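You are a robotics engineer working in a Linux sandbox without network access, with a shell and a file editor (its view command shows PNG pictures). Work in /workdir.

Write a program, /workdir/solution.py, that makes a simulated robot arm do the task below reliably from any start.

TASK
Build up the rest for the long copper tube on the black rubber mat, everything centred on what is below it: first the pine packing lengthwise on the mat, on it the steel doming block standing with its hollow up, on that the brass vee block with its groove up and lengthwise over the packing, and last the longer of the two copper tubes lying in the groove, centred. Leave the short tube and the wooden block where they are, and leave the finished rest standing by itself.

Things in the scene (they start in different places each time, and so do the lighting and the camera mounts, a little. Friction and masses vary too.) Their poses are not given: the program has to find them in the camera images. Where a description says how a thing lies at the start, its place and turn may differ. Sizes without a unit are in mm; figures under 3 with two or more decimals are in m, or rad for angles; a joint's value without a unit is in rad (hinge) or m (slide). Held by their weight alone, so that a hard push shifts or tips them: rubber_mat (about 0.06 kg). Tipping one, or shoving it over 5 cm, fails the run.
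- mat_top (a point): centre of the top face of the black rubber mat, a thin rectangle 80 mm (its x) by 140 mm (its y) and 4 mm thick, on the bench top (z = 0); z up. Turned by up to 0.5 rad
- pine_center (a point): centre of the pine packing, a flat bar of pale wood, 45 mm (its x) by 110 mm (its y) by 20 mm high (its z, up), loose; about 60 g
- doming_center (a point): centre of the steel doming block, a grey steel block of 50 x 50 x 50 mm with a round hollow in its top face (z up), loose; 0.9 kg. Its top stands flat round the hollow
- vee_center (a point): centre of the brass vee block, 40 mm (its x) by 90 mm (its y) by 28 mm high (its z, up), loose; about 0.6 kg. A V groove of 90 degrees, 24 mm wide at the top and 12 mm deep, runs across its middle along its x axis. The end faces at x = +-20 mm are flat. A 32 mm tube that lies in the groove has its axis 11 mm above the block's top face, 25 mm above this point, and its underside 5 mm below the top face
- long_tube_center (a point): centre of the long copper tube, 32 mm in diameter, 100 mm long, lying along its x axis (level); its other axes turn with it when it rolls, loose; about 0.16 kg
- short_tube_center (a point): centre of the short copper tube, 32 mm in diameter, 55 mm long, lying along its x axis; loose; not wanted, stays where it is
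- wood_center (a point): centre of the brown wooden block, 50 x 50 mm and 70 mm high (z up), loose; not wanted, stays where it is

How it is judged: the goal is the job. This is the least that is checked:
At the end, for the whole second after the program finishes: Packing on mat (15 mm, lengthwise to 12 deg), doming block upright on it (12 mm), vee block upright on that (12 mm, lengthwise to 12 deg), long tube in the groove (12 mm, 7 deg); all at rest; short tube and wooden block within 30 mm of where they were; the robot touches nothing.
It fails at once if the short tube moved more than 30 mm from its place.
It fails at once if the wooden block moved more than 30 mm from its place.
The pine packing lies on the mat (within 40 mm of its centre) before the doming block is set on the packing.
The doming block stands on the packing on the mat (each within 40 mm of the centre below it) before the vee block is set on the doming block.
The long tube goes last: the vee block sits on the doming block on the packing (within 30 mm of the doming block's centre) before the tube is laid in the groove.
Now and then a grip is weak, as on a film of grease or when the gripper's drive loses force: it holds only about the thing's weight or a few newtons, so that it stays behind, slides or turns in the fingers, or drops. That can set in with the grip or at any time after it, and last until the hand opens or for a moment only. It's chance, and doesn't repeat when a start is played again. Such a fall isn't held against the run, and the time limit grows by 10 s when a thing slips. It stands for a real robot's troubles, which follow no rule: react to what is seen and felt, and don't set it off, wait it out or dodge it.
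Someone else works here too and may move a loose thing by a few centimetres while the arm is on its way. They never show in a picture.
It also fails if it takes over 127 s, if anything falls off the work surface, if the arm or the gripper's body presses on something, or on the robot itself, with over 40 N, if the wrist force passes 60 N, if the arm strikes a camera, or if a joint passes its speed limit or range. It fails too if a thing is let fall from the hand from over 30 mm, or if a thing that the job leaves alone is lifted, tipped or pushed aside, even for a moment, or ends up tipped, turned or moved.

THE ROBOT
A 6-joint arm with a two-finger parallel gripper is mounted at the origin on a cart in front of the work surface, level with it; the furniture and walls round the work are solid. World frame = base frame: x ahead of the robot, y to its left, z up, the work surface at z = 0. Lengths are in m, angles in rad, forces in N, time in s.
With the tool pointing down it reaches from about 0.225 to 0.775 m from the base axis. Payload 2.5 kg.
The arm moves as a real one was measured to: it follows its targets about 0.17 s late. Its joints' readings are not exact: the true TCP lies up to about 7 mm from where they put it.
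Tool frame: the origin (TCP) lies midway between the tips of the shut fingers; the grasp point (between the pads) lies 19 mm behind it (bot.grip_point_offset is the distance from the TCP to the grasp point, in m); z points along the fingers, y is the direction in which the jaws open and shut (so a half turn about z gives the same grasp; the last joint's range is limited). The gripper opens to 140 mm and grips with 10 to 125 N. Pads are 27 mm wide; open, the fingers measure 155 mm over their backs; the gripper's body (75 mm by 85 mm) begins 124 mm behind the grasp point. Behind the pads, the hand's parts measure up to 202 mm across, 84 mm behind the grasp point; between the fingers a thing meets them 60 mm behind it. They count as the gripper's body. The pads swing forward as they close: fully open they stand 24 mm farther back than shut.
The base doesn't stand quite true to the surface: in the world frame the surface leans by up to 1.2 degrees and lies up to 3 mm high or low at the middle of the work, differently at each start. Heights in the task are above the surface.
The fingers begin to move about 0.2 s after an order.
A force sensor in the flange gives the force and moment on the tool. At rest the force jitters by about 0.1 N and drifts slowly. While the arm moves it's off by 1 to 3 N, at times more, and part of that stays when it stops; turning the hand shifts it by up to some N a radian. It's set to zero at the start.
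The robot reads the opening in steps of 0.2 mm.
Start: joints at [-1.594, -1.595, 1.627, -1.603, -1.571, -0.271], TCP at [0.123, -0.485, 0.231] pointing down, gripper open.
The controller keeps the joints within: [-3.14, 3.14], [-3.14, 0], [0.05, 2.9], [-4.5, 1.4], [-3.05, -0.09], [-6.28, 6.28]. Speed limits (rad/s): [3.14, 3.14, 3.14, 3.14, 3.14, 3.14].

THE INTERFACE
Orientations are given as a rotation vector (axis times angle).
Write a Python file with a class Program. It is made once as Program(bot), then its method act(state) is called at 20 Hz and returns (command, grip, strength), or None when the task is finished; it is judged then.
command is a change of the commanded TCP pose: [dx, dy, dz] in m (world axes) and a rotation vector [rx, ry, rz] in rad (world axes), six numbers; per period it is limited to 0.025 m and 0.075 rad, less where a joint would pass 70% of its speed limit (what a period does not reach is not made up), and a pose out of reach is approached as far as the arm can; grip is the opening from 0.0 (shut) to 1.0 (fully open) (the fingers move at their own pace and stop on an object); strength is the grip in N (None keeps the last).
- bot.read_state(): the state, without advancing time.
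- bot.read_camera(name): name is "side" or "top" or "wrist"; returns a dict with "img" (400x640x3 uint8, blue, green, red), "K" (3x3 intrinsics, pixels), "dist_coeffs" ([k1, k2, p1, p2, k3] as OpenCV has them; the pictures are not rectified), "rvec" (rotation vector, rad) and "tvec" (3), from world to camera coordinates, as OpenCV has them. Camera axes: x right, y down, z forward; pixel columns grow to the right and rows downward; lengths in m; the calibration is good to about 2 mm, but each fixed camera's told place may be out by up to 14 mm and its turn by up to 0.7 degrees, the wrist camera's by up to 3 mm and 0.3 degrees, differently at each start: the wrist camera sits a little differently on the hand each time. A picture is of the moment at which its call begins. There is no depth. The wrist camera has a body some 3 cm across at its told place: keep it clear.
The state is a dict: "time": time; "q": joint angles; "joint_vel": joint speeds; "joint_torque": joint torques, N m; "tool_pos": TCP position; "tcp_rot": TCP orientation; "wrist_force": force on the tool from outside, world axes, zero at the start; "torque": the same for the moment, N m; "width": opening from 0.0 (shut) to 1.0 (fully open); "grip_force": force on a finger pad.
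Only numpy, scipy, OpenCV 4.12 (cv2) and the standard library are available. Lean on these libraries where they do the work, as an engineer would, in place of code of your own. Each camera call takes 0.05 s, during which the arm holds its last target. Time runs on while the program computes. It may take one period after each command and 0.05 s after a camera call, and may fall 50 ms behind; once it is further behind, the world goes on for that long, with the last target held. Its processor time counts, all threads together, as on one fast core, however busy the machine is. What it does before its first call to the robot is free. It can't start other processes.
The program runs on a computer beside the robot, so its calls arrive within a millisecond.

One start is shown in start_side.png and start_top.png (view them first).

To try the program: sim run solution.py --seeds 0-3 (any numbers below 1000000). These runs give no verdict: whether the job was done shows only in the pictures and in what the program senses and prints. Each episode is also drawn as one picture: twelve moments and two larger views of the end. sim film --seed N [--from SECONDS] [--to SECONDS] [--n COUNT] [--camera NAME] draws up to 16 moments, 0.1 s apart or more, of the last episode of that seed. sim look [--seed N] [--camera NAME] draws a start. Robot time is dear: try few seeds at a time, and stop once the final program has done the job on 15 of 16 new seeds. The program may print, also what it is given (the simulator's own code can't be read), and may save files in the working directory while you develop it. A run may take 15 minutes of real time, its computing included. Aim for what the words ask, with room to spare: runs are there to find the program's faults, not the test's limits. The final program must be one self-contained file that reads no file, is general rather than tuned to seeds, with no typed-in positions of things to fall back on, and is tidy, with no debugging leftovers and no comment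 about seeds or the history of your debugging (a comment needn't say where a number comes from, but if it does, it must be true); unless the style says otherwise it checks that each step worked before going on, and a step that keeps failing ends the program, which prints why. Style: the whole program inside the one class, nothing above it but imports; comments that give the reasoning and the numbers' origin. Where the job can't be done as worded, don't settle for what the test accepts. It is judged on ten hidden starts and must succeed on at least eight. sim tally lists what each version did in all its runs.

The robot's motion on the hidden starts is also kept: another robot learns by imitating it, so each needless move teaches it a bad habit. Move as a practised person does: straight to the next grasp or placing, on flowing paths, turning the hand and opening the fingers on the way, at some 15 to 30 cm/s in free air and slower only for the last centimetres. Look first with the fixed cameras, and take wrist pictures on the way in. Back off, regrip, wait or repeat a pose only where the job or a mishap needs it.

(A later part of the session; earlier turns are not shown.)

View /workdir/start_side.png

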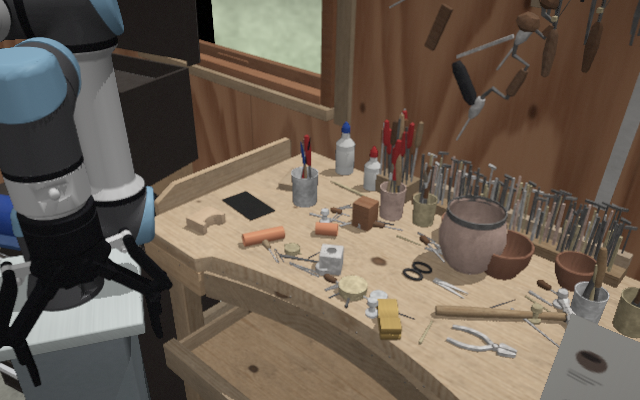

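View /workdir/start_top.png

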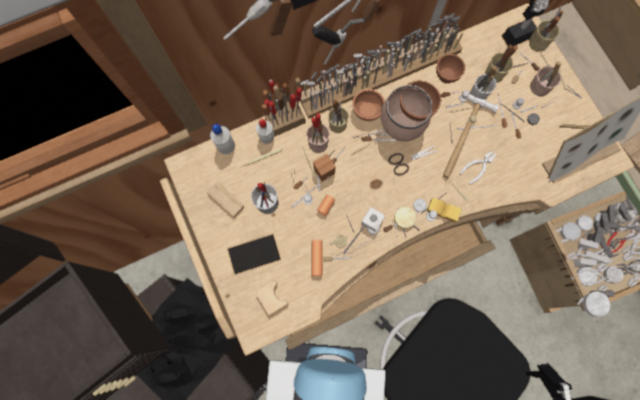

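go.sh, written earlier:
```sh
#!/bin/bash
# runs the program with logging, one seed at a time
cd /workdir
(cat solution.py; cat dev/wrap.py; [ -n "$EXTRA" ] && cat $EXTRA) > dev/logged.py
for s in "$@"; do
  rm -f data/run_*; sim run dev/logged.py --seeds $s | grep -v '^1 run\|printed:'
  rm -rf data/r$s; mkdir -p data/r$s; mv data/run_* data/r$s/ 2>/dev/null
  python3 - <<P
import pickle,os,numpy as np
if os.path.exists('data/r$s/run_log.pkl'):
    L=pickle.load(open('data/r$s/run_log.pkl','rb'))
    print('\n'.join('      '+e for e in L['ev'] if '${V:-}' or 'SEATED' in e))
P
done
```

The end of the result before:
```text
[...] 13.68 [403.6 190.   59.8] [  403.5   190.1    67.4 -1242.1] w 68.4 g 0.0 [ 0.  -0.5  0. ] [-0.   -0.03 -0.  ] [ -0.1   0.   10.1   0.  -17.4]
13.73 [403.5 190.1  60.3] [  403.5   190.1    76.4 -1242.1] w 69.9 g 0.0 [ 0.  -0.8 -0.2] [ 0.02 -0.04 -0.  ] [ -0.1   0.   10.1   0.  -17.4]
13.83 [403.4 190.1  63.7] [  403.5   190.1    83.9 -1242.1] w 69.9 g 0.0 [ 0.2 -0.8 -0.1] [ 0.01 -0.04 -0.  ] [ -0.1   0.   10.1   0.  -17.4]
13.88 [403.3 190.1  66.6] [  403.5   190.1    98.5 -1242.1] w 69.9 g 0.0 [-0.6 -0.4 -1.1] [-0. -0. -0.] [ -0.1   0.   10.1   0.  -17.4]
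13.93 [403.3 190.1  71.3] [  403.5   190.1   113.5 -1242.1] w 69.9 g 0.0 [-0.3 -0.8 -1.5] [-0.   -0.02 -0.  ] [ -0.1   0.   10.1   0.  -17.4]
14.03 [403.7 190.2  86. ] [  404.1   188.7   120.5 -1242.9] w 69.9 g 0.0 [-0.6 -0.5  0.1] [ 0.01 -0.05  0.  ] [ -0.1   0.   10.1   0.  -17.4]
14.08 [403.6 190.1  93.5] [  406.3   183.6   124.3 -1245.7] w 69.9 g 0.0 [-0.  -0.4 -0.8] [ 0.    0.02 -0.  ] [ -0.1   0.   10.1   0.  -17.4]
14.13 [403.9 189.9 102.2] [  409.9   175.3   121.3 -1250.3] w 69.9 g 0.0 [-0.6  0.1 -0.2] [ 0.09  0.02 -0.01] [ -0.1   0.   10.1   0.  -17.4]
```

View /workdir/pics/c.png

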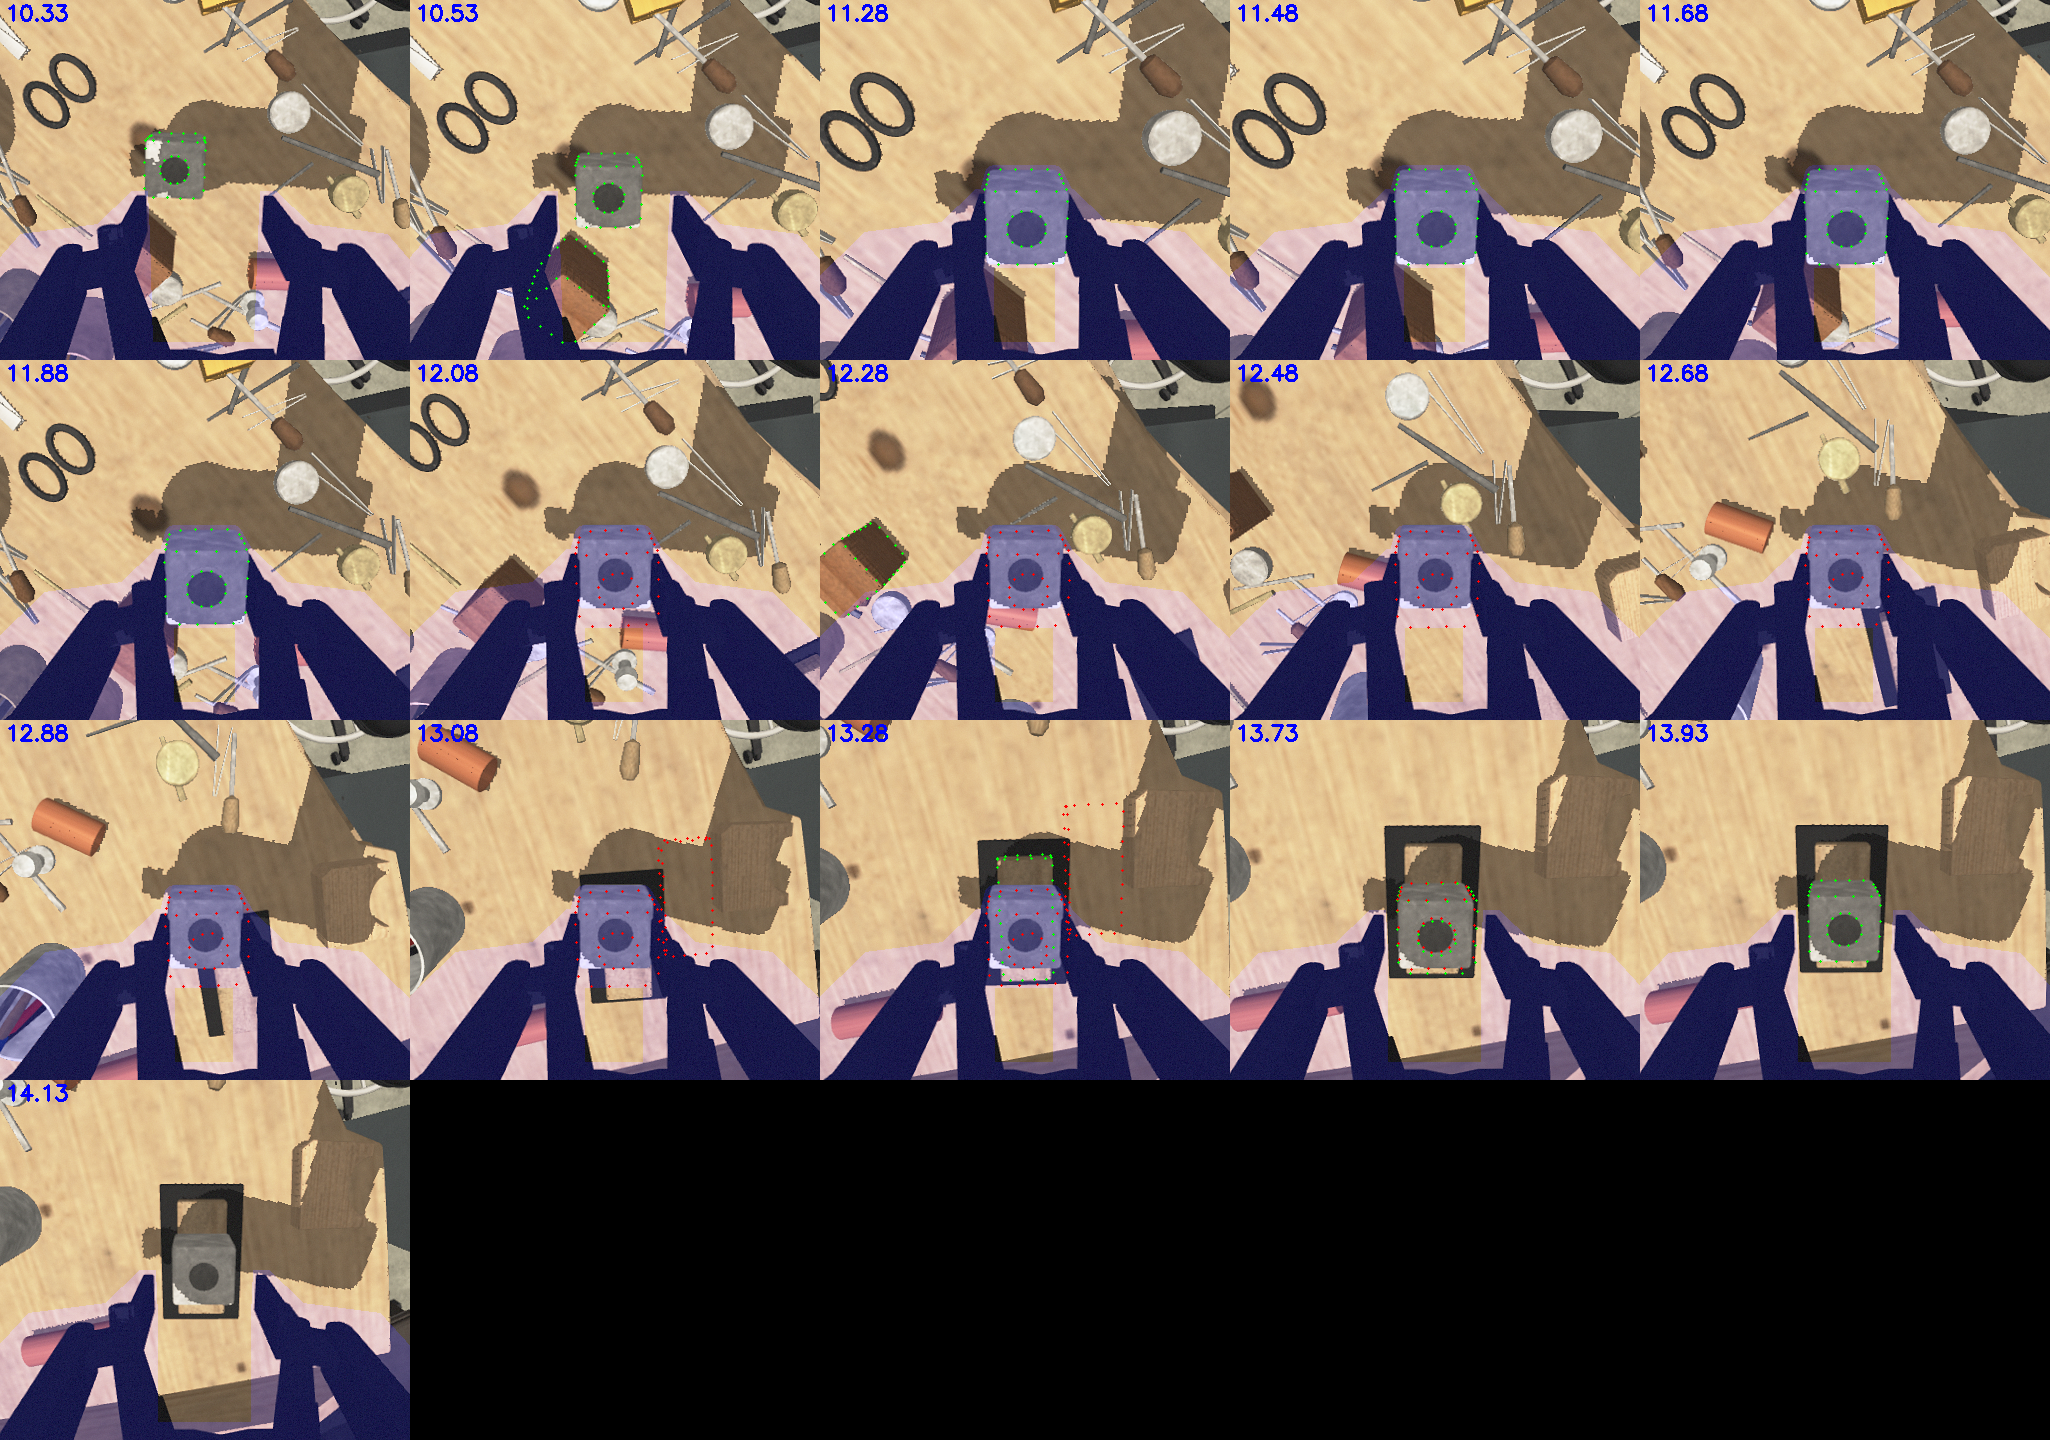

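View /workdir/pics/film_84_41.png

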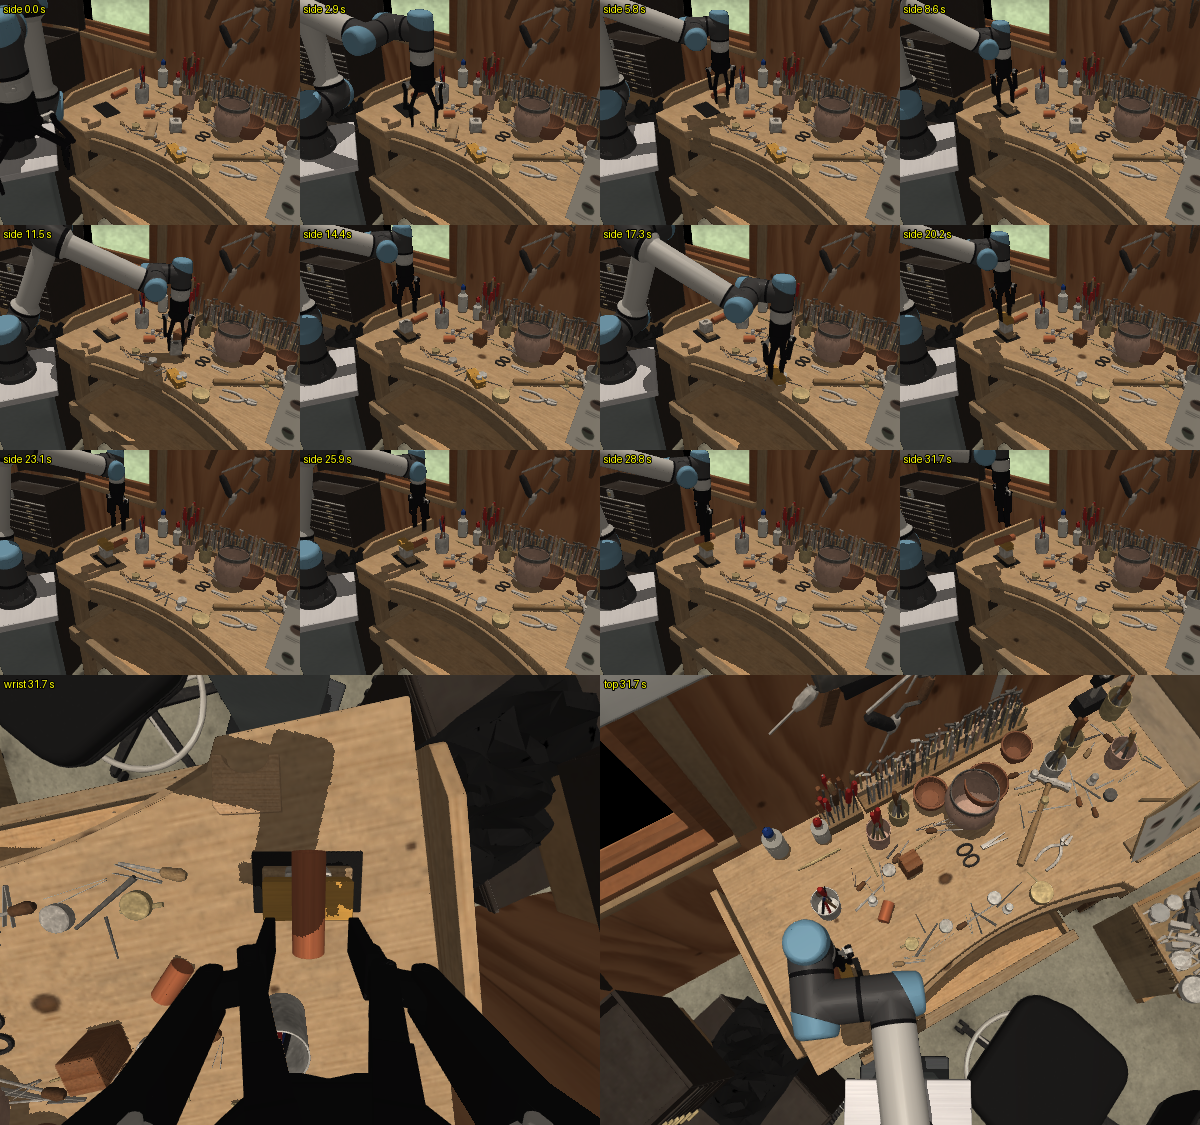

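```bash
cd /workdir && cat > dev/held.py <<'E'
import sys; sys.path.insert(0,'dev'); from lg import load
import numpy as np,re
for s in eval(sys.argv[1]):
    L=load(s,False)[0]; ev=L['ev']
    for a,b in zip(ev,ev[1:]+['999 ']):
        w=a.split()
        if w[1]=='fly' and w[2]!='None':
            t0,t1=float(w[0]),float(b.split()[0]); seen=set(); m=[]
            for k,t,n,g,r in L['fits']:
                if t0<=t<=t1 and len(g)==5 and k not in seen: seen.add(k); m.append(0 if r is None else r.matched)
            S=[st for st,*_ in L['steps'] if t0+.15<st['time']<t1-.1]
            if not S: continue
            W=np.array([x['width']*140 for x in S]); G=np.array([x['grip_force'] for x in S])
            print(s,w[2][:4],f'w {W[0]:.1f} {W.min():.1f}-{W.max():.1f} g {G[0]:.1f} {G.min():.1f}-{G.max():.1f}',' '.join('.' if x>.85 else f'{x:.2f}' for x in m))
E
python3 dev/held.py "[2,7,8,9,10,11,12,13,15,16,21,25,41]"; python3 dev/show.py 41 23.8 25.3 sf
```

```text
2 pack w 109.3 109.3-109.3 g 17.2 17.2-17.2 0.75 0.25 0.25 0.75 . . 0.75 0.75 . . .
2 domi w 48.9 48.9-48.9 g 40.5 40.5-40.6 . . . . . . .
2 vee w 38.5 38.5-38.5 g 29.9 29.9-30.0 . . . . . . . . . . . .
2 long w 30.6 30.6-30.6 g 19.7 19.7-19.7 . . . . . . . . .
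7 pack w 44.5 44.5-44.5 g 15.0 15.0-15.0 0.67 0.71 0.79 0.79 . . . . .
7 domi w 48.9 48.9-48.9 g 41.3 41.2-41.4 . . . . . . . . . . . .
7 vee w 38.6 38.6-38.6 g 29.8 29.8-29.9 . . . . . . . . . . .
7 long w 30.6 30.6-30.6 g 19.8 19.8-19.9 . . . . . . . . . . . . . . . . .
8 pack w 44.3 44.3-44.3 g 15.0 15.0-15.1 . . . 0.83 . . . . . . 0.83 . . 0.83 . .
8 domi w 48.9 48.9-48.9 g 42.2 42.2-42.3 . . . . . . .
8 vee w 38.5 38.5-38.5 g 31.2 31.2-31.3 . . . . . . . . . . .
8 long w 30.6 30.6-30.6 g 19.4 19.4-19.4 . . . . . . . . . .
9 pack w 44.3 44.3-44.3 g 15.8 15.7-15.8 0.83 0.83 0.83 . 0.83 . . . . . . . .
9 domi w 48.9 48.9-48.9 g 42.6 42.5-42.7 . . . . . . . . . . .
9 vee w 38.5 38.5-38.5 g 31.7 31.7-31.8 . . . . . . . . . .
9 long w 30.6 30.6-30.6 g 19.4 19.4-19.4 . . . . . . . . .
10 pack w 44.3 44.3-44.3 g 15.8 15.8-15.8 . . 0.83 0.83 . . . . . . . .
10 domi w 48.9 48.9-48.9 g 40.5 40.5-40.6 . . . . . . . . .
10 vee w 38.5 38.5-38.5 g 30.8 30.8-30.9 . . . . . . . . . . . . .
10 long w 30.6 30.6-30.6 g 19.6 19.5-19.6 . . . . . . . . . . .
11 pack w 44.3 44.3-44.3 g 16.7 16.7-16.7 . . . . . . . . 0.83 0.83 . . . .
11 domi w 48.9 48.9-48.9 g 40.4 40.4-40.6 . . . . . . . . .
11 vee w 38.6 38.6-38.6 g 30.8 30.8-30.8 . . . . . . . . .
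11 long w 30.8 30.8-30.8 g 19.8 19.7-19.8 0.75 0.79 . . . . . . . . . . . . .
12 pack w 44.3 44.3-44.3 g 15.5 15.5-15.5 . 0.83 . . . . . . . . . . .
12 domi w 48.9 48.9-48.9 g 40.9 40.9-41.0 . . . . . . . .
12 vee w 38.5 38.5-38.5 g 31.1 31.1-31.2 . . . . . . . . . . . .
12 long w 30.6 30.6-30.6 g 19.8 19.7-19.8 . . . . . . . . . . . . . . .
13 pack w 109.3 109.3-109.3 g 17.1 17.1-17.1 . 0.80 . . 0.84 0.75 0.75 0.84 0.84 . .
13 domi w 48.9 48.9-48.9 g 41.4 41.4-41.6 . . . . . . . . .
13 vee w 38.5 38.5-38.5 g 31.5 31.5-31.6 . . . . . . . . . . .
13 long w 30.6 30.6-30.6 g 19.5 19.3-19.5 . . . . . . . .
15 pack w 44.3 44.3-44.3 g 15.4 15.4-15.4 0.83 0.83 0.83 . 0.83 . . . .
15 domi w 48.9 48.9-48.9 g 42.1 42.0-42.2 . . . . . . . . . . . . . . .
15 vee w 38.5 38.5-38.5 g 31.2 31.2-31.3 . . . . . . . .
15 long w 30.6 30.6-30.6 g 20.1 20.0-20.2 . . . . . . . . . . . . .
16 pack w 44.3 44.3-44.3 g 15.0 15.0-15.0 . . . . . . 0.79 . . 0.79 . . . . .
16 domi w 48.9 48.9-48.9 g 42.0 42.0-42.1 . . . . . . . . .
16 vee w 38.5 38.5-38.5 g 31.1 31.1-31.2 . . . . . . . . . .
16 long w 30.6 30.6-30.6 g 19.5 19.5-19.6 . . . . . . . . . . . .
21 pack w 44.3 44.3-44.3 g 15.2 15.2-15.2 . . . . . . . . . . . . . .
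21 domi w 48.9 48.9-48.9 g 40.4 40.4-40.6 . . . . . . . .
21 vee w 38.5 38.5-38.5 g 30.9 30.8-30.9 . . . . . . . . . . .
21 long w 30.6 30.6-30.6 g 19.7 19.7-19.7 . . . . . . . . . . .
25 pack w 44.3 44.3-44.3 g 14.9 14.9-14.9 . . 0.83 . . . 0.83 . . . . .
25 domi w 48.9 48.9-48.9 g 40.6 40.5-40.7 . . . . . . . .
25 vee w 38.5 38.5-38.5 g 31.1 31.1-31.2 . . . . . . . . . . . . . . .
25 long w 99.2 99.2-99.2 g 20.2 20.2-20.3 . . . . . . . . . . . . . . . . . .
41 pack w 44.5 44.5-44.5 g 14.9 14.9-14.9 . . 0.67 . . . . . . . .
41 domi w 48.7 46.9-48.7 g 41.9 39.9-61.6 . . . . 0.58 0.50 0.69 0.58 0.67 0.58 0.50
41 vee w 38.5 38.5-38.5 g 31.2 31.2-31.3 . . . . . . . . . . . . . .
41 long w 30.6 0.0-62.1 g 19.6 0.0-19.6 . .
41 long w 30.6 30.6-30.6 g 19.5 19.5-19.5 . . . . . . . . .
24.03 long tube [ 0.502  0.32   0.009 -2.598] [  501.6   320.3    15.4 -2599.     -1.7] sight 0.50 match 1.00
24.23 long tube [ 0.501  0.32   0.015 -2.598] [  501.2   320.1    19.9 -2598.4     1.8] sight 0.50 match 1.00
25.23 long tube [ 0.502  0.32   0.16  -2.598] [503.5 321.7  13.9 543.6] sight 1.00 match 1.00
25.23 long tube [ 0.502  0.32   0.16  -2.598] None
23.83 [501.6 320.3   9.7] [  501.7   320.3     8.2 -2598.4] w 62.1 g 0.0 [ 0.8 -0.   0.2] [ 0.03 -0.06  0.  ] [  0.2   0.    7.4   0.  -28.8]
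23.88 [501.6 320.3   9. ] [  501.7   320.3     8.2 -2598.4] w 52.2 g 0.0 [ 0.4  0.1 -0.3] [ 0.03 -0.06  0.  ] [  0.2   0.    7.4   0.  -28.8]
23.93 [501.7 320.3   8.7] [  501.7   320.3     8.2 -2598.4] w 39.7 g 0.0 [ 0.6  0.  -0.1] [ 0.04 -0.05  0.  ] [  0.2   0.    7.4   0.  -28.8]
23.98 [501.8 320.3   8.5] [  501.7   320.3    11.6 -2598.4] w 30.6 g 19.8 [ 0.9 -0.1  4. ] [-0.05 -0.1   0.01] [0.  0.  6.3 0.  0. ]
24.03 [501.9 320.4   8.6] [  501.7   320.3    18.3 -2598.4] w 30.6 g 20.0 [-0.2  0.   3.7] [-0.07  0.19 -0.  ] [ 0.1  0.   6.5  0.  -0.7]
24.13 [501.6 320.3   9.7] [  501.7   320.3    24.3 -2598.4] w 30.6 g 19.6 [ 0.7  0.2 -2. ] [ 0.03 -0.09  0.01] [ 0.1  0.   6.5  0.  -0.7]
24.18 [501.4 320.2  11.4] [  501.7   320.3    36.7 -2598.4] w 30.6 g 19.4 [ 0.3  0.2 -2.6] [ 0.02 -0.03  0.01] [ 0.1  0.   6.5  0.  -0.7]
24.23 [501.4 320.2  14.7] [  501.7   320.3    51.7 -2598.4] w 30.6 g 18.9 [ 0.4  0.4 -2.7] [ 0.04 -0.07  0.01] [0.1 0.  6.  0.  0.3]
24.33 [501.7 320.3  26.4] [  501.7   320.3    61.7 -2598.4] w 29.8 g 17.5 [0.2 0.2 2.7] [-0.01  0.02  0.01] [0.1 0.  6.  0.  0.3]
24.38 [501.7 320.3  33.1] [  501.7   320.3    66.7 -2598.4] w 10.4 g 0.0 [ 0.2 -0.3 -1.7] [ 0.02 -0.03  0.01] [0.1 0.  6.  0.  0.3]
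24.43 [501.7 320.3  41.5] [  501.7   320.3    76.7 -2598.4] w 0.3 g 0.0 [1.1 1.1 0.3] [ 0.04 -0.03  0.01] [0.1 0.  6.  0.  0.3]
24.48 [502.  320.4  50.2] [  501.7   320.3    86.7 -2598.4] w 0.0 g 0.0 [ 0.6  0.9 -0.1] [ 0.04 -0.07  0.  ] [0.1 0.  6.  0.  0.3]
24.53 [502.  320.4  58.5] [  501.7   320.3    96.7 -2598.4] w 0.0 g 0.0 [ 0.3  0.4 -0.1] [ 0.04 -0.05  0.01] [0.1 0.  6.  0.  0.3]
24.58 [501.9 320.4  67.2] [  501.7   320.3   106.7 -2598.4] w 0.0 g 0.0 [0.4 0.2 0.2] [ 0.03 -0.04  0.  ] [0.1 0.  6.  0.  0.3]
24.63 [502.  320.4  76.4] [  501.7   320.3   116.7 -2598.4] w 9.9 g 0.0 [ 0.6 -0.1 -0.5] [ 0.05 -0.04  0.02] [0.1 0.  6.  0.  0.3]
24.68 [502.  320.4  85.9] [  501.7   320.3   126.7 -2598.4] w 22.4 g 0.0 [-0.1  0.3 -0.2] [ 0.05 -0.04  0.01] [0.1 0.  6.  0.  0.3]
24.73 [502.  320.4  95.7] [  501.7   320.3   136.2 -2598.4] w 34.9 g 0.0 [-0.3  0.4 -0.5] [ 0.03 -0.04 -0.  ] [0.1 0.  6.  0.  0.3]
24.78 [502.1 320.5 105.5] [  501.7   320.3   144.2 -2598.4] w 47.4 g 0.0 [ 0.7  0.1 -0.6] [ 0.03 -0.05  0.01] [0.1 0.  6.  0.  0.3]
24.83 [502.1 320.5 115.4] [  501.7   320.3   150.8 -2598.4] w 59.7 g 0.0 [ 0.5  0.5 -0.2] [ 0.03 -0.04  0.  ] [0.1 0.  6.  0.  0.3]
24.88 [502.2 320.5 125. ] [  501.7   320.3   155.8 -2598.4] w 61.9 g 0.0 [1.6 0.2 0.5] [ 0.05 -0.04  0.01] [0.1 0.  6.  0.  0.3]
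24.93 [502.2 320.5 133.7] [  501.7   320.3   159.3 -2598.4] w 62.1 g 0.0 [1.2 0.6 0.9] [ 0.03 -0.04  0.01] [0.1 0.  6.  0.  0.3]
24.98 [502.2 320.5 141.4] [  501.7   320.3   161.3 -2598.4] w 62.1 g 0.0 [1.1 0.  1. ] [ 0.04 -0.04  0.01] [0.1 0.  6.  0.  0.3]
25.03 [502.1 320.5 147.9] [  501.7   320.3   161.3 -2598.4] w 62.1 g 0.0 [ 1.6 -0.2  1.4] [ 0.03 -0.05  0.01] [0.1 0.  6.  0.  0.3]
25.08 [502.1 320.5 152.9] [  501.7   320.3   161.3 -2598.4] w 62.1 g 0.0 [0.7 0.4 0.8] [ 0.03 -0.04  0.01] [0.1 0.  6.  0.  0.3]
25.13 [502.1 320.4 156.5] [  501.7   320.3   161.3 -2598.4] w 62.1 g 0.0 [0.5 0.7 0.4] [ 0.04 -0.03  0.02] [0.1 0.  6.  0.  0.3]
25.18 [502.  320.4 158.7] [  501.7   320.3   161.3 -2598.4] w 62.1 g 0.0 [1.  0.6 0.4] [ 0.04 -0.06  0.01] [0.1 0.  6.  0.  0.3]
25.23 [501.9 320.4 159.9] [  503.5   321.7   157.5 -2598. ] w 62.1 g 0.0 [0.8 0.6 0.1] [ 0.04 -0.06  0.01] [0.1 0.  6.  0.  0.3]
```

```bash
cd /workdir && cat > /tmp/e.py <<'E'
import sys; sys.path.insert(0,'dev'); from ed import rep
rep('''        best, weight = self.fit(view, name, guess, spread), 0.4
        # A passing background can spoil one picture, so only a clear and lasting mismatch counts.
        self.unmatched = 0 if best and best.matched > 0.55 else self.unmatched + 1
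        if self.unmatched >= 2:
            slips = ((0.008, 0), (0, 0), (0.003, 0.2), (0.003, -0.2), (0.003, 0.45), (0.003, -0.45))
            fits = [self.fit(view, name, np.r_[guess[:4] - [0, 0, drop, 0], tilt], spread) for drop, tilt in slips]
            best, weight = max((f for f in fits if f and f.matched > 0.85), key=lambda f: f.strength, default=None), 1.0
        if best and best.matched > 0.7:
            # The pads keep it centred and square, whatever else it does.
            x, _, z = self.to_world([0, 0, 0, -view.hand[3]], best.pose[:3] - view.hand[:3])
            self.in_hand += weight * ([x, 0, z, self.grip.turn, best.pose[4]] - self.in_hand)
''','''        fits = [self.fit(view, name, guess, spread)]
        # A passing background can spoil one picture; a slip that is felt, or seen twice, is searched for.
        self.slip_signs += not fits[0] or fits[0].matched < 0.72
        slipped = self.slip_signs >= 2
        if slipped:
            slips = [(drop, 0) for drop in (0, 0.007, 0.014, 0.021, 0.028)] + [(0.003, t) for t in (0.2, -0.2, 0.45, -0.45)]
            fits += [self.fit(view, name, np.r_[guess[:4] - [0, 0, drop, 0], tilt], spread) for drop, tilt in slips]
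        best = max(filter(None, fits), key=lambda fit: fit.matched * fit.strength, default=None)
        if best and best.matched >= (0.85 if slipped and best is not fits[0] else 0.72):
            # The pads keep it centred and square, whatever else it does.
            x, _, z = self.to_world([0, 0, 0, -view.hand[3]], best.pose[:3] - view.hand[:3])
            self.in_hand += (1.0 if slipped else 0.4) * ([x, 0, z, self.grip.turn, best.pose[4]] - self.in_hand)
            self.slip_signs = 0
''')
rep('''        self.unmatched = 0    # pictures in a row that did not show it there
''','''        self.slip_signs = 0   # signs that it has slipped, since it was last seen clearly
''')
rep("        self.unmatched = 0\n        if thing.home","        self.slip_signs = 0\n        if thing.home")
rep('''            # A tilted thing touches sooner, and one that the camera has lost may hang anyhow.''','''            # A tilted thing touches sooner, and one that has slipped unseen may hang by the fingertips.''')
rep("0.015 * (self.unmatched > 2)","0.022 * (self.slip_signs >= 2)")
rep('''        waited, lowering = 0.0, False
        while True:
            # No pictures in the last millimetres: their pauses would blur the feel of the touch.
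            dt = self.period(None if lowering and self.target[2] - aim()[0][2] < 0.008 else look)
            if carrying:
                self.check_grip(carrying)
''','''        waited, lowering, squeeze = 0.0, False, []
        while True:
            # No pictures in the last millimetres: their pauses would blur the feel of the touch.
            landing = lowering and self.target[2] - aim()[0][2] < 0.008 and not (carrying and self.slip_signs)
            dt = self.period(None if landing else look)
            if carrying:
                self.check_grip(carrying)
                # Once settled, the pads' force is steady to 0.2 N unless the thing moves between them.
                squeeze.append(self.state["grip_force"])
                if len(squeeze) > 5 and np.ptp(squeeze[-3:]) > 0.6:
                    self.slip_signs = 2
''')
rep('''                # From a high start the hand sinks all along the way.
                level = route.height + max(route.start[2] - route.height, 0) * (1 - share)
''','''                # From a high start the hand sinks all along the way; a load that has slid down is lifted more.
                level = route.height + max(route.start[2] - route.height, 0) * (1 - share)
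                level += max(goal[2] - route.end[2] - 0.004, 0)
''')
E
python3 /tmp/e.py; grep -n unmatched solution.py; cat > dev/theld.py <<'E'
import sys; sys.argv+=['']*4
exec(open('dev/show.py').read().split("if __name__=='__main__':\n    s=")[0])
from types import SimpleNamespace as NS
s,t0,t1,name=sys.argv[1],float(sys.argv[2]),float(sys.argv[3]),sys.argv[4]
L,P=load(s); p=Program(None)
p.in_hand=[ih for st,_,_,ih in L['steps'] if st['time']>=t0][0].copy(); p.grip=NS(turn=p.in_hand[3])
for v in P:
    if t0<=v.time<=t1:
        v.free[:]=1; st=min(L['steps'],key=lambda x:abs(x[0]['time']-v.time))[0]; p.hide_fingers(v,st['width']*.14)
        if sys.argv[5]: p.slip_signs=2
        t=time.time(); p.track_held(v,name); print(f'{v.time:.2f}',p.slip_signs,(p.in_hand*1e3).round(1),f'{time.time()-t:.3f}')
E
export OMP_NUM_THREADS=1; python3 dev/theld.py 41 11.2 13.3 "doming block"; python3 dev/theld.py 41 11.2 13.3 "doming block" 1;python3 dev/theld.py 41 4.5 7.5 "packing" 1; python3 dev/theld.py 41 17 20 "vee block" 1; python3 dev/theld.py 41 26.8 29 "long tube" 1;  python3 dev/theld.py 16 5.5 9 "packing" 1
```

```text
11.28 0 [-0.   0.  10.8  0.  -8.6] 0.017
11.48 0 [ -0.    0.   10.6   0.  -13.5] 0.012
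11.68 0 [ -0.1   0.   10.3   0.  -16.1] 0.012
11.88 0 [ -0.1   0.   10.1   0.  -17.4] 0.011
12.08 1 [ -0.1   0.   10.1   0.  -17.4] 0.011
12.28 0 [ -0.4   0.  -12.    0.   20.4] 0.109
12.48 0 [ -0.5   0.  -12.    0.   20.2] 0.010
12.68 0 [ -0.4   0.  -11.8   0.   20.4] 0.010
12.88 0 [ -0.4   0.  -12.    0.   19.6] 0.010
13.08 0 [ -0.4   0.  -12.1   0.   17.8] 0.010
13.28 0 [ -0.3   0.  -11.8   0.   19.7] 0.010
11.28 0 [ -0.    0.   10.2   0.  -21.4] 0.124
11.48 0 [ -0.2   0.    9.8   0.  -21.9] 0.116
11.68 0 [ -0.2   0.    9.9   0.  -20.5] 0.109
11.88 0 [ -0.3   0.    9.7   0.  -19.6] 0.109
12.08 0 [ -0.4   0.  -11.7   0.   19.6] 0.115
12.28 0 [ -0.5   0.  -12.1   0.   20.5] 0.116
12.48 0 [ -0.6   0.  -12.5   0.   18. ] 0.115
12.68 0 [ -0.4   0.  -12.    0.   18.1] 0.116
12.88 0 [ -0.7   0.  -12.9   0.   15.1] 0.113
13.08 0 [ -0.5   0.  -12.6   0.   13.6] 0.122
13.28 0 [ -0.4   0.  -11.8   0.   19.4] 0.134
4.53 0 [  0.2   0.    7.5   0.  -13.5] 0.106
4.73 0 [0.4 0.  6.8 0.  1.7] 0.105
4.93 0 [ 0.2  0.   5.   0.  -0.9] 0.107
5.13 0 [ 0.5  0.   7.4  0.  -8.1] 0.100
5.33 0 [0.4 0.  7.  0.  3.7] 0.106
5.53 0 [0.5 0.  7.1 0.  1.6] 0.099
5.73 0 [ 0.5  0.   7.5  0.  -7.3] 0.099
5.93 0 [ 0.4  0.   6.9  0.  -0.6] 0.099
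6.13 0 [0.5 0.  7.1 0.  0.8] 0.103
6.33 0 [ 0.6  0.   7.5  0.  -2.9] 0.100
6.53 0 [  0.5   0.    5.9   0.  -16.1] 0.105
17.13 0 [ -0.1   0.    6.3   0.  -22.4] 0.089
17.33 0 [ -0.    0.    6.2   0.  -23.3] 0.083
17.53 0 [  1.4   0.    7.4   0.  116.7] 0.088
17.73 0 [  1.5   0.    7.1   0.  121.7] 0.085
17.93 0 [ -0.    0.    6.4   0.  -23.8] 0.086
18.13 0 [ -0.    0.    6.8   0.  -22.8] 0.087
18.33 0 [ -0.1   0.    6.    0.  -23.9] 0.085
18.53 0 [ -0.1   0.    6.3   0.  -23.5] 0.083
18.73 0 [ -0.2   0.    6.6   0.  -16.1] 0.086
18.93 0 [  0.    0.    6.8   0.  -21.1] 0.088
19.13 0 [  0.    0.    6.5   0.  -21.5] 0.087
19.33 0 [  0.2   0.    7.4   0.  -31.5] 0.086
19.53 0 [  0.3   0.    7.5   0.  -28.3] 0.085
26.93 0 [0.6 0.  7.2 0.  0.7] 0.122
27.13 0 [ 0.6  0.   7.4  0.  -5.7] 0.117
27.33 0 [ 0.5  0.   7.3  0.  -2.7] 0.112
27.53 0 [ 0.5  0.   7.3  0.  -3.3] 0.118
27.73 0 [ 0.6  0.   7.6  0.  -6.1] 0.115
27.93 0 [ 0.5  0.   7.2  0.  -4. ] 0.114
28.13 0 [ 0.5  0.   6.7  0.  -0.1] 0.112
28.33 0 [1.  0.  7.8 0.  2.3] 0.114
5.52 0 [0.  0.  5.5 0.  0.1] 0.113
5.72 0 [-0.1  0.   5.   0.   2.8] 0.115
5.92 2 [-0.1  0.   5.   0.   2.8] 0.108
6.12 0 [ -0.7   0.   -3.4   0.  -43.2] 0.104
6.32 0 [   1.5    0.    -7.8    0.  -167.1] 0.105
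6.52 0 [   1.2    0.    -6.3    0.  -143.2] 0.107
6.72 0 [ -0.7   0.   -1.7   0.  -29.8] 0.105
6.92 0 [ -0.7   0.   -3.6   0.  -39.5] 0.107
7.12 0 [-3.4  0.  -1.9  0.  96.3] 0.108
7.32 0 [ -0.7   0.   -2.4   0.  -38.8] 0.106
7.52 3 [ -0.7   0.   -2.4   0.  -38.8] 0.111
7.72 0 [ -0.4   0.   -0.3   0.  -39.6] 0.109
7.92 0 [-0.   0.   5.9  0.  -2.8] 0.113
```

```bash
cd /workdir && cat > /tmp/e.py <<'E'
import sys; sys.path.insert(0,'dev'); from ed import rep
rep('''        best = max(filter(None, fits), key=lambda fit: fit.matched * fit.strength, default=None)
''','''        # A new pose has to fit clearly better than the old one.
        best = max(filter(None, fits), key=lambda f: f.matched * f.strength * (1.15 if f is fits[0] else 1), default=None)
''')
E
python3 /tmp/e.py
cat > dev/x_drop.py <<'E'

_B2=Program
class Program(_B2):
    # test harness: lets each thing go once, some time into its carry
    done=set(); t_open=-1; carry=None
    def set_down(s,name,*a):
        s.carry=(name,s.state['time'])
        try: yield from super().set_down(name,*a)
        finally: s.carry=None
    def act(s,st):
        r=super().act(st)
        if r and s.carry and s.carry[0] not in s.done and st['time']-s.carry[1]>{'packing':1.2,'doming block':1.5,'vee block':0.8,'long tube':1.0}[s.carry[0]]:
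            s.done.add(s.carry[0]); s.t_open=st['time']; s.ev('DROP',s.carry[0])
        if r and st['time']-s.t_open<0.2: return r[0],(s.grip.span+0.012)/.14,r[2]
        return r
E
V=1 EXTRA=dev/x_drop.py dev/go.sh 45 | cut -c1-200
```

```text
seed 45: ran (41.32 s, 1.12 s of it while the program computed)
  peaks (forces smoothed over 0.04 s; joint_speed as a share of its limit): {'wrist_N': 10.99, 'joint_speed': 0.47}
    6.4 s: the packing is not in the fingers.
    9.1 s: the packing is not in the fingers.
    17.7 s: the doming block is not in the fingers.
    25.5 s: the vee block is not in the fingers.
    34.1 s: the long tube is not in the fingers.
    The rest is built.
seed 45 drawn, picture: /workdir/pics/film_85_45.png
      0.00 fly None [122.6, -484.7, 231.2, -1323.0] [628.5, 12.3, 4.6, -2225.3] bow [-0.0, 0.0] h 0.115 len 0.71 cost 2.04 namespace(turn=0.0, span=0.045, play=0.014, cost=0.1)
      4.64   end touch False hand-goal [0.0, -0.0, 11.7] goal [624.5, 22.7, 8.2, -2177.0] inhand 
      4.94 fly packing [624.5, 22.7, 8.2, -2177.0] [451.1, 267.1, 20.6, -1309.0] bow [-20.4, -14.5] h 0.090 len 0.30 cost 0.73 namespace(turn=0.0, span=0.045, play=0.014, cost=0.1)
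      6.14 DROP packing
      7.00 fly None [462.3, 235.4, 129.6, -1401.2] [490.1, 150.3, 8.9, -1603.3] bow [0.0, 0.0] h 0.115 len 0.09 cost 1.02 namespace(turn=0.0, span=0.045, play=0.014, cost=0.1)
      8.20   end touch False hand-goal [-0.0, 0.1, 10.1] goal [489.9, 150.2, 10.5, -1604.2] inhand 
      8.50 fly packing [489.9, 150.2, 10.5, -1604.2] [450.6, 267.0, 14.2, -1260.5] bow [-0.0, -0.0] h 0.090 len 0.12 cost 0.40 namespace(turn=0.0, span=0.045, play=0.014, cost=0.1)
      9.67 fly None [482.8, 171.5, 129.8, -1541.9] [490.4, 151.1, 8.9, -1605.6] bow [0.0, 0.0] h 0.115 len 0.02 cost 0.93 namespace(turn=0.0, span=0.045, play=0.014, cost=0.1)
      10.62   end touch False hand-goal [0.0, 0.2, 12.9] goal [490.2, 150.5, 10.1, -1612.1] inhand 
      10.92 fly packing [490.2, 150.5, 10.4, -1612.1] [450.6, 267.0, 14.2, -1260.5] bow [-0.0, -0.0] h 0.090 len 0.12 cost 0.40 namespace(turn=0.0, span=0.045, play=0.014, cost=0.1)
      13.42   end touch True hand-goal [0.0, 0.1, -0.4] goal [450.4, 267.3, 15.5, -1260.4] inhand [0.3, 0.0, 4.5, 0.0, 36.2]
      14.02   SEATED packing [0.1, 0.1, -1.1, 2.1] touch -0.4
      14.02 fly None [450.4, 267.3, 58.5, -1260.4] [412.2, 116.9, 16.5, -746.4] bow [0.0, -0.0] h 0.115 len 0.16 cost 1.00 namespace(turn=0.0, span=0.05, play=0.03, cost=0.0)
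      15.47   end touch False hand-goal [0.2, 0.1, 12.8] goal [411.3, 116.6, 16.6, -751.7] inhand 
      15.82 fly doming block [411.3, 116.6, 16.8, -751.7] [450.6, 267.1, 42.6, -1258.2] bow [-0.0, 0.0] h 0.098 len 0.16 cost 0.47 namespace(turn=0.0, span=0.05, play=0.03, cost=0.0)
      17.42 DROP doming block
      18.57 fly None [450.8, 266.8, 129.7, -1256.3] [454.2, 261.3, 42.4, -1256.9] bow [0.0, 0.0] h 0.119 len 0.01 cost 0.67 namespace(turn=0.0, span=0.05, play=0.03, cost=0.0)
      19.47   end touch False hand-goal [-0.1, -0.0, 9.4] goal [454.2, 261.3, 42.3, -1255.9] inhand 
      19.82 fly doming block [454.2, 261.3, 42.3, -1255.9] [450.7, 267.1, 42.3, -1256.3] bow [-0.0, -0.0] h 0.098 len 0.01 cost 0.30 namespace(turn=0.0, span=0.05, play=0.03, cost=0.0)
      21.17   end touch True hand-goal [-0.6, -0.1, -0.4] goal [450.7, 266.6, 43.3, -1257.3] inhand [-0.4, 0.0, 10.9, 0.0, -4.9]
      21.77   SEATED doming block [-0.2, -0.3, 0.4, 11.4] touch -0.4
      21.77 fly None [450.7, 266.6, 86.4, -1257.3] [576.8, -118.8, 8.1, -618.0] bow [0.0, 0.0] h 0.115 len 0.41 cost 1.63 namespace(turn=0.0, span=0.04, play=0.03, cost=0.0)
      24.07   end touch False hand-goal [0.1, 0.0, 11.8] goal [573.7, -119.7, 10.6, -618.7] inhand 
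      24.42 fly vee block [573.7, -119.7, 10.6, -618.7] [450.3, 266.7, 85.6, -1257.3] bow [-23.8, -7.6] h 0.116 len 0.41 cost 0.85 namespace(turn=0.0, span=0.04, play=0.03, cost=0.0)
      25.22 DROP vee block
      25.47 fly vee block [522.7, -21.4, 115.6, -790.7] [573.7, -119.7, 10.6, -618.7] bow [0.0, 0.0] h 0.116 len 0.11 cost 0.46 namespace(turn=0.0, span=0.04, play=0.03, cost=0.0)
      26.12 fly None [511.0, 2.9, 139.7, -832.9] [524.9, -23.0, 9.5, -706.2] bow [0.0, 0.0] h 0.115 len 0.04 cost 1.45 namespace(turn=0.0, span=0.04, play=0.014, cost=0.1)
      27.17   end touch False hand-goal [-0.1, 0.0, 9.3] goal [524.6, -23.0, 9.3, -706.8] inhand 
      27.47 fly vee block [524.6, -23.0, 9.3, -706.8] [450.3, 266.7, 85.6, -1257.3] bow [-24.2, -6.2] h 0.116 len 0.30 cost 0.75 namespace(turn=0.0, span=0.04, play=0.014, cost=0.1)
      30.47   end touch True hand-goal [-0.3, -0.1, -0.9] goal [450.4, 266.5, 85.7, -1257.3] inhand [-0.2, 0.0, 8.0, 0.0, -6.3]
      31.02   SEATED vee block [0.1, -0.3, -0.4, 3.8] touch -0.9
      31.02 fly None [450.4, 266.5, 114.4, -1257.3] [555.3, 349.1, 9.4, -1178.1] bow [-0.0, 0.0] h 0.127 len 0.13 cost 1.60 namespace(turn=0.0, span=0.032, play=0.03, cost=0.0)
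      32.37   end touch False hand-goal [0.0, -0.0, 12.8] goal [552.7, 350.2, 13.8, -1125.8] inhand 
      32.72 fly long tube [552.7, 350.2, 14.1, -1125.8] [450.4, 266.4, 111.9, 317.3] bow [0.0, -0.0] h 0.142 len 0.40 cost 0.87 namespace(turn=0.0, span=0.032, play=0.03, cost=0.0)
      33.82 DROP long tube
      34.72 fly None [504.2, 310.5, 167.9, -445.4] [523.4, 354.2, 13.7, -666.2] bow [-0.0, 0.0] h 0.127 len 0.06 cost 1.20 namespace(turn=0.0, span=0.032, play=0.03, cost=0.0)
      35.87   end touch False hand-goal [-0.1, -0.2, 13.1] goal [536.1, 371.6, 13.8, -670.2] inhand 
      36.22 fly long tube [536.1, 371.6, 14.1, -670.2] [449.3, 265.6, 112.0, 318.6] bow [19.3, -15.8] h 0.142 len 0.28 cost 0.76 namespace(turn=0.0, span=0.032, play=0.03, cost=0.0)
      39.17   end touch True hand-goal [0.0, -0.1, -0.3] goal [449.0, 265.1, 111.6, 318.5] inhand [-0.1, 0.0, 6.8, 0.0, -18.5]
      40.02   SEATED long tube [0.7, -0.5, -0.6, 5.9] touch -0.3
```

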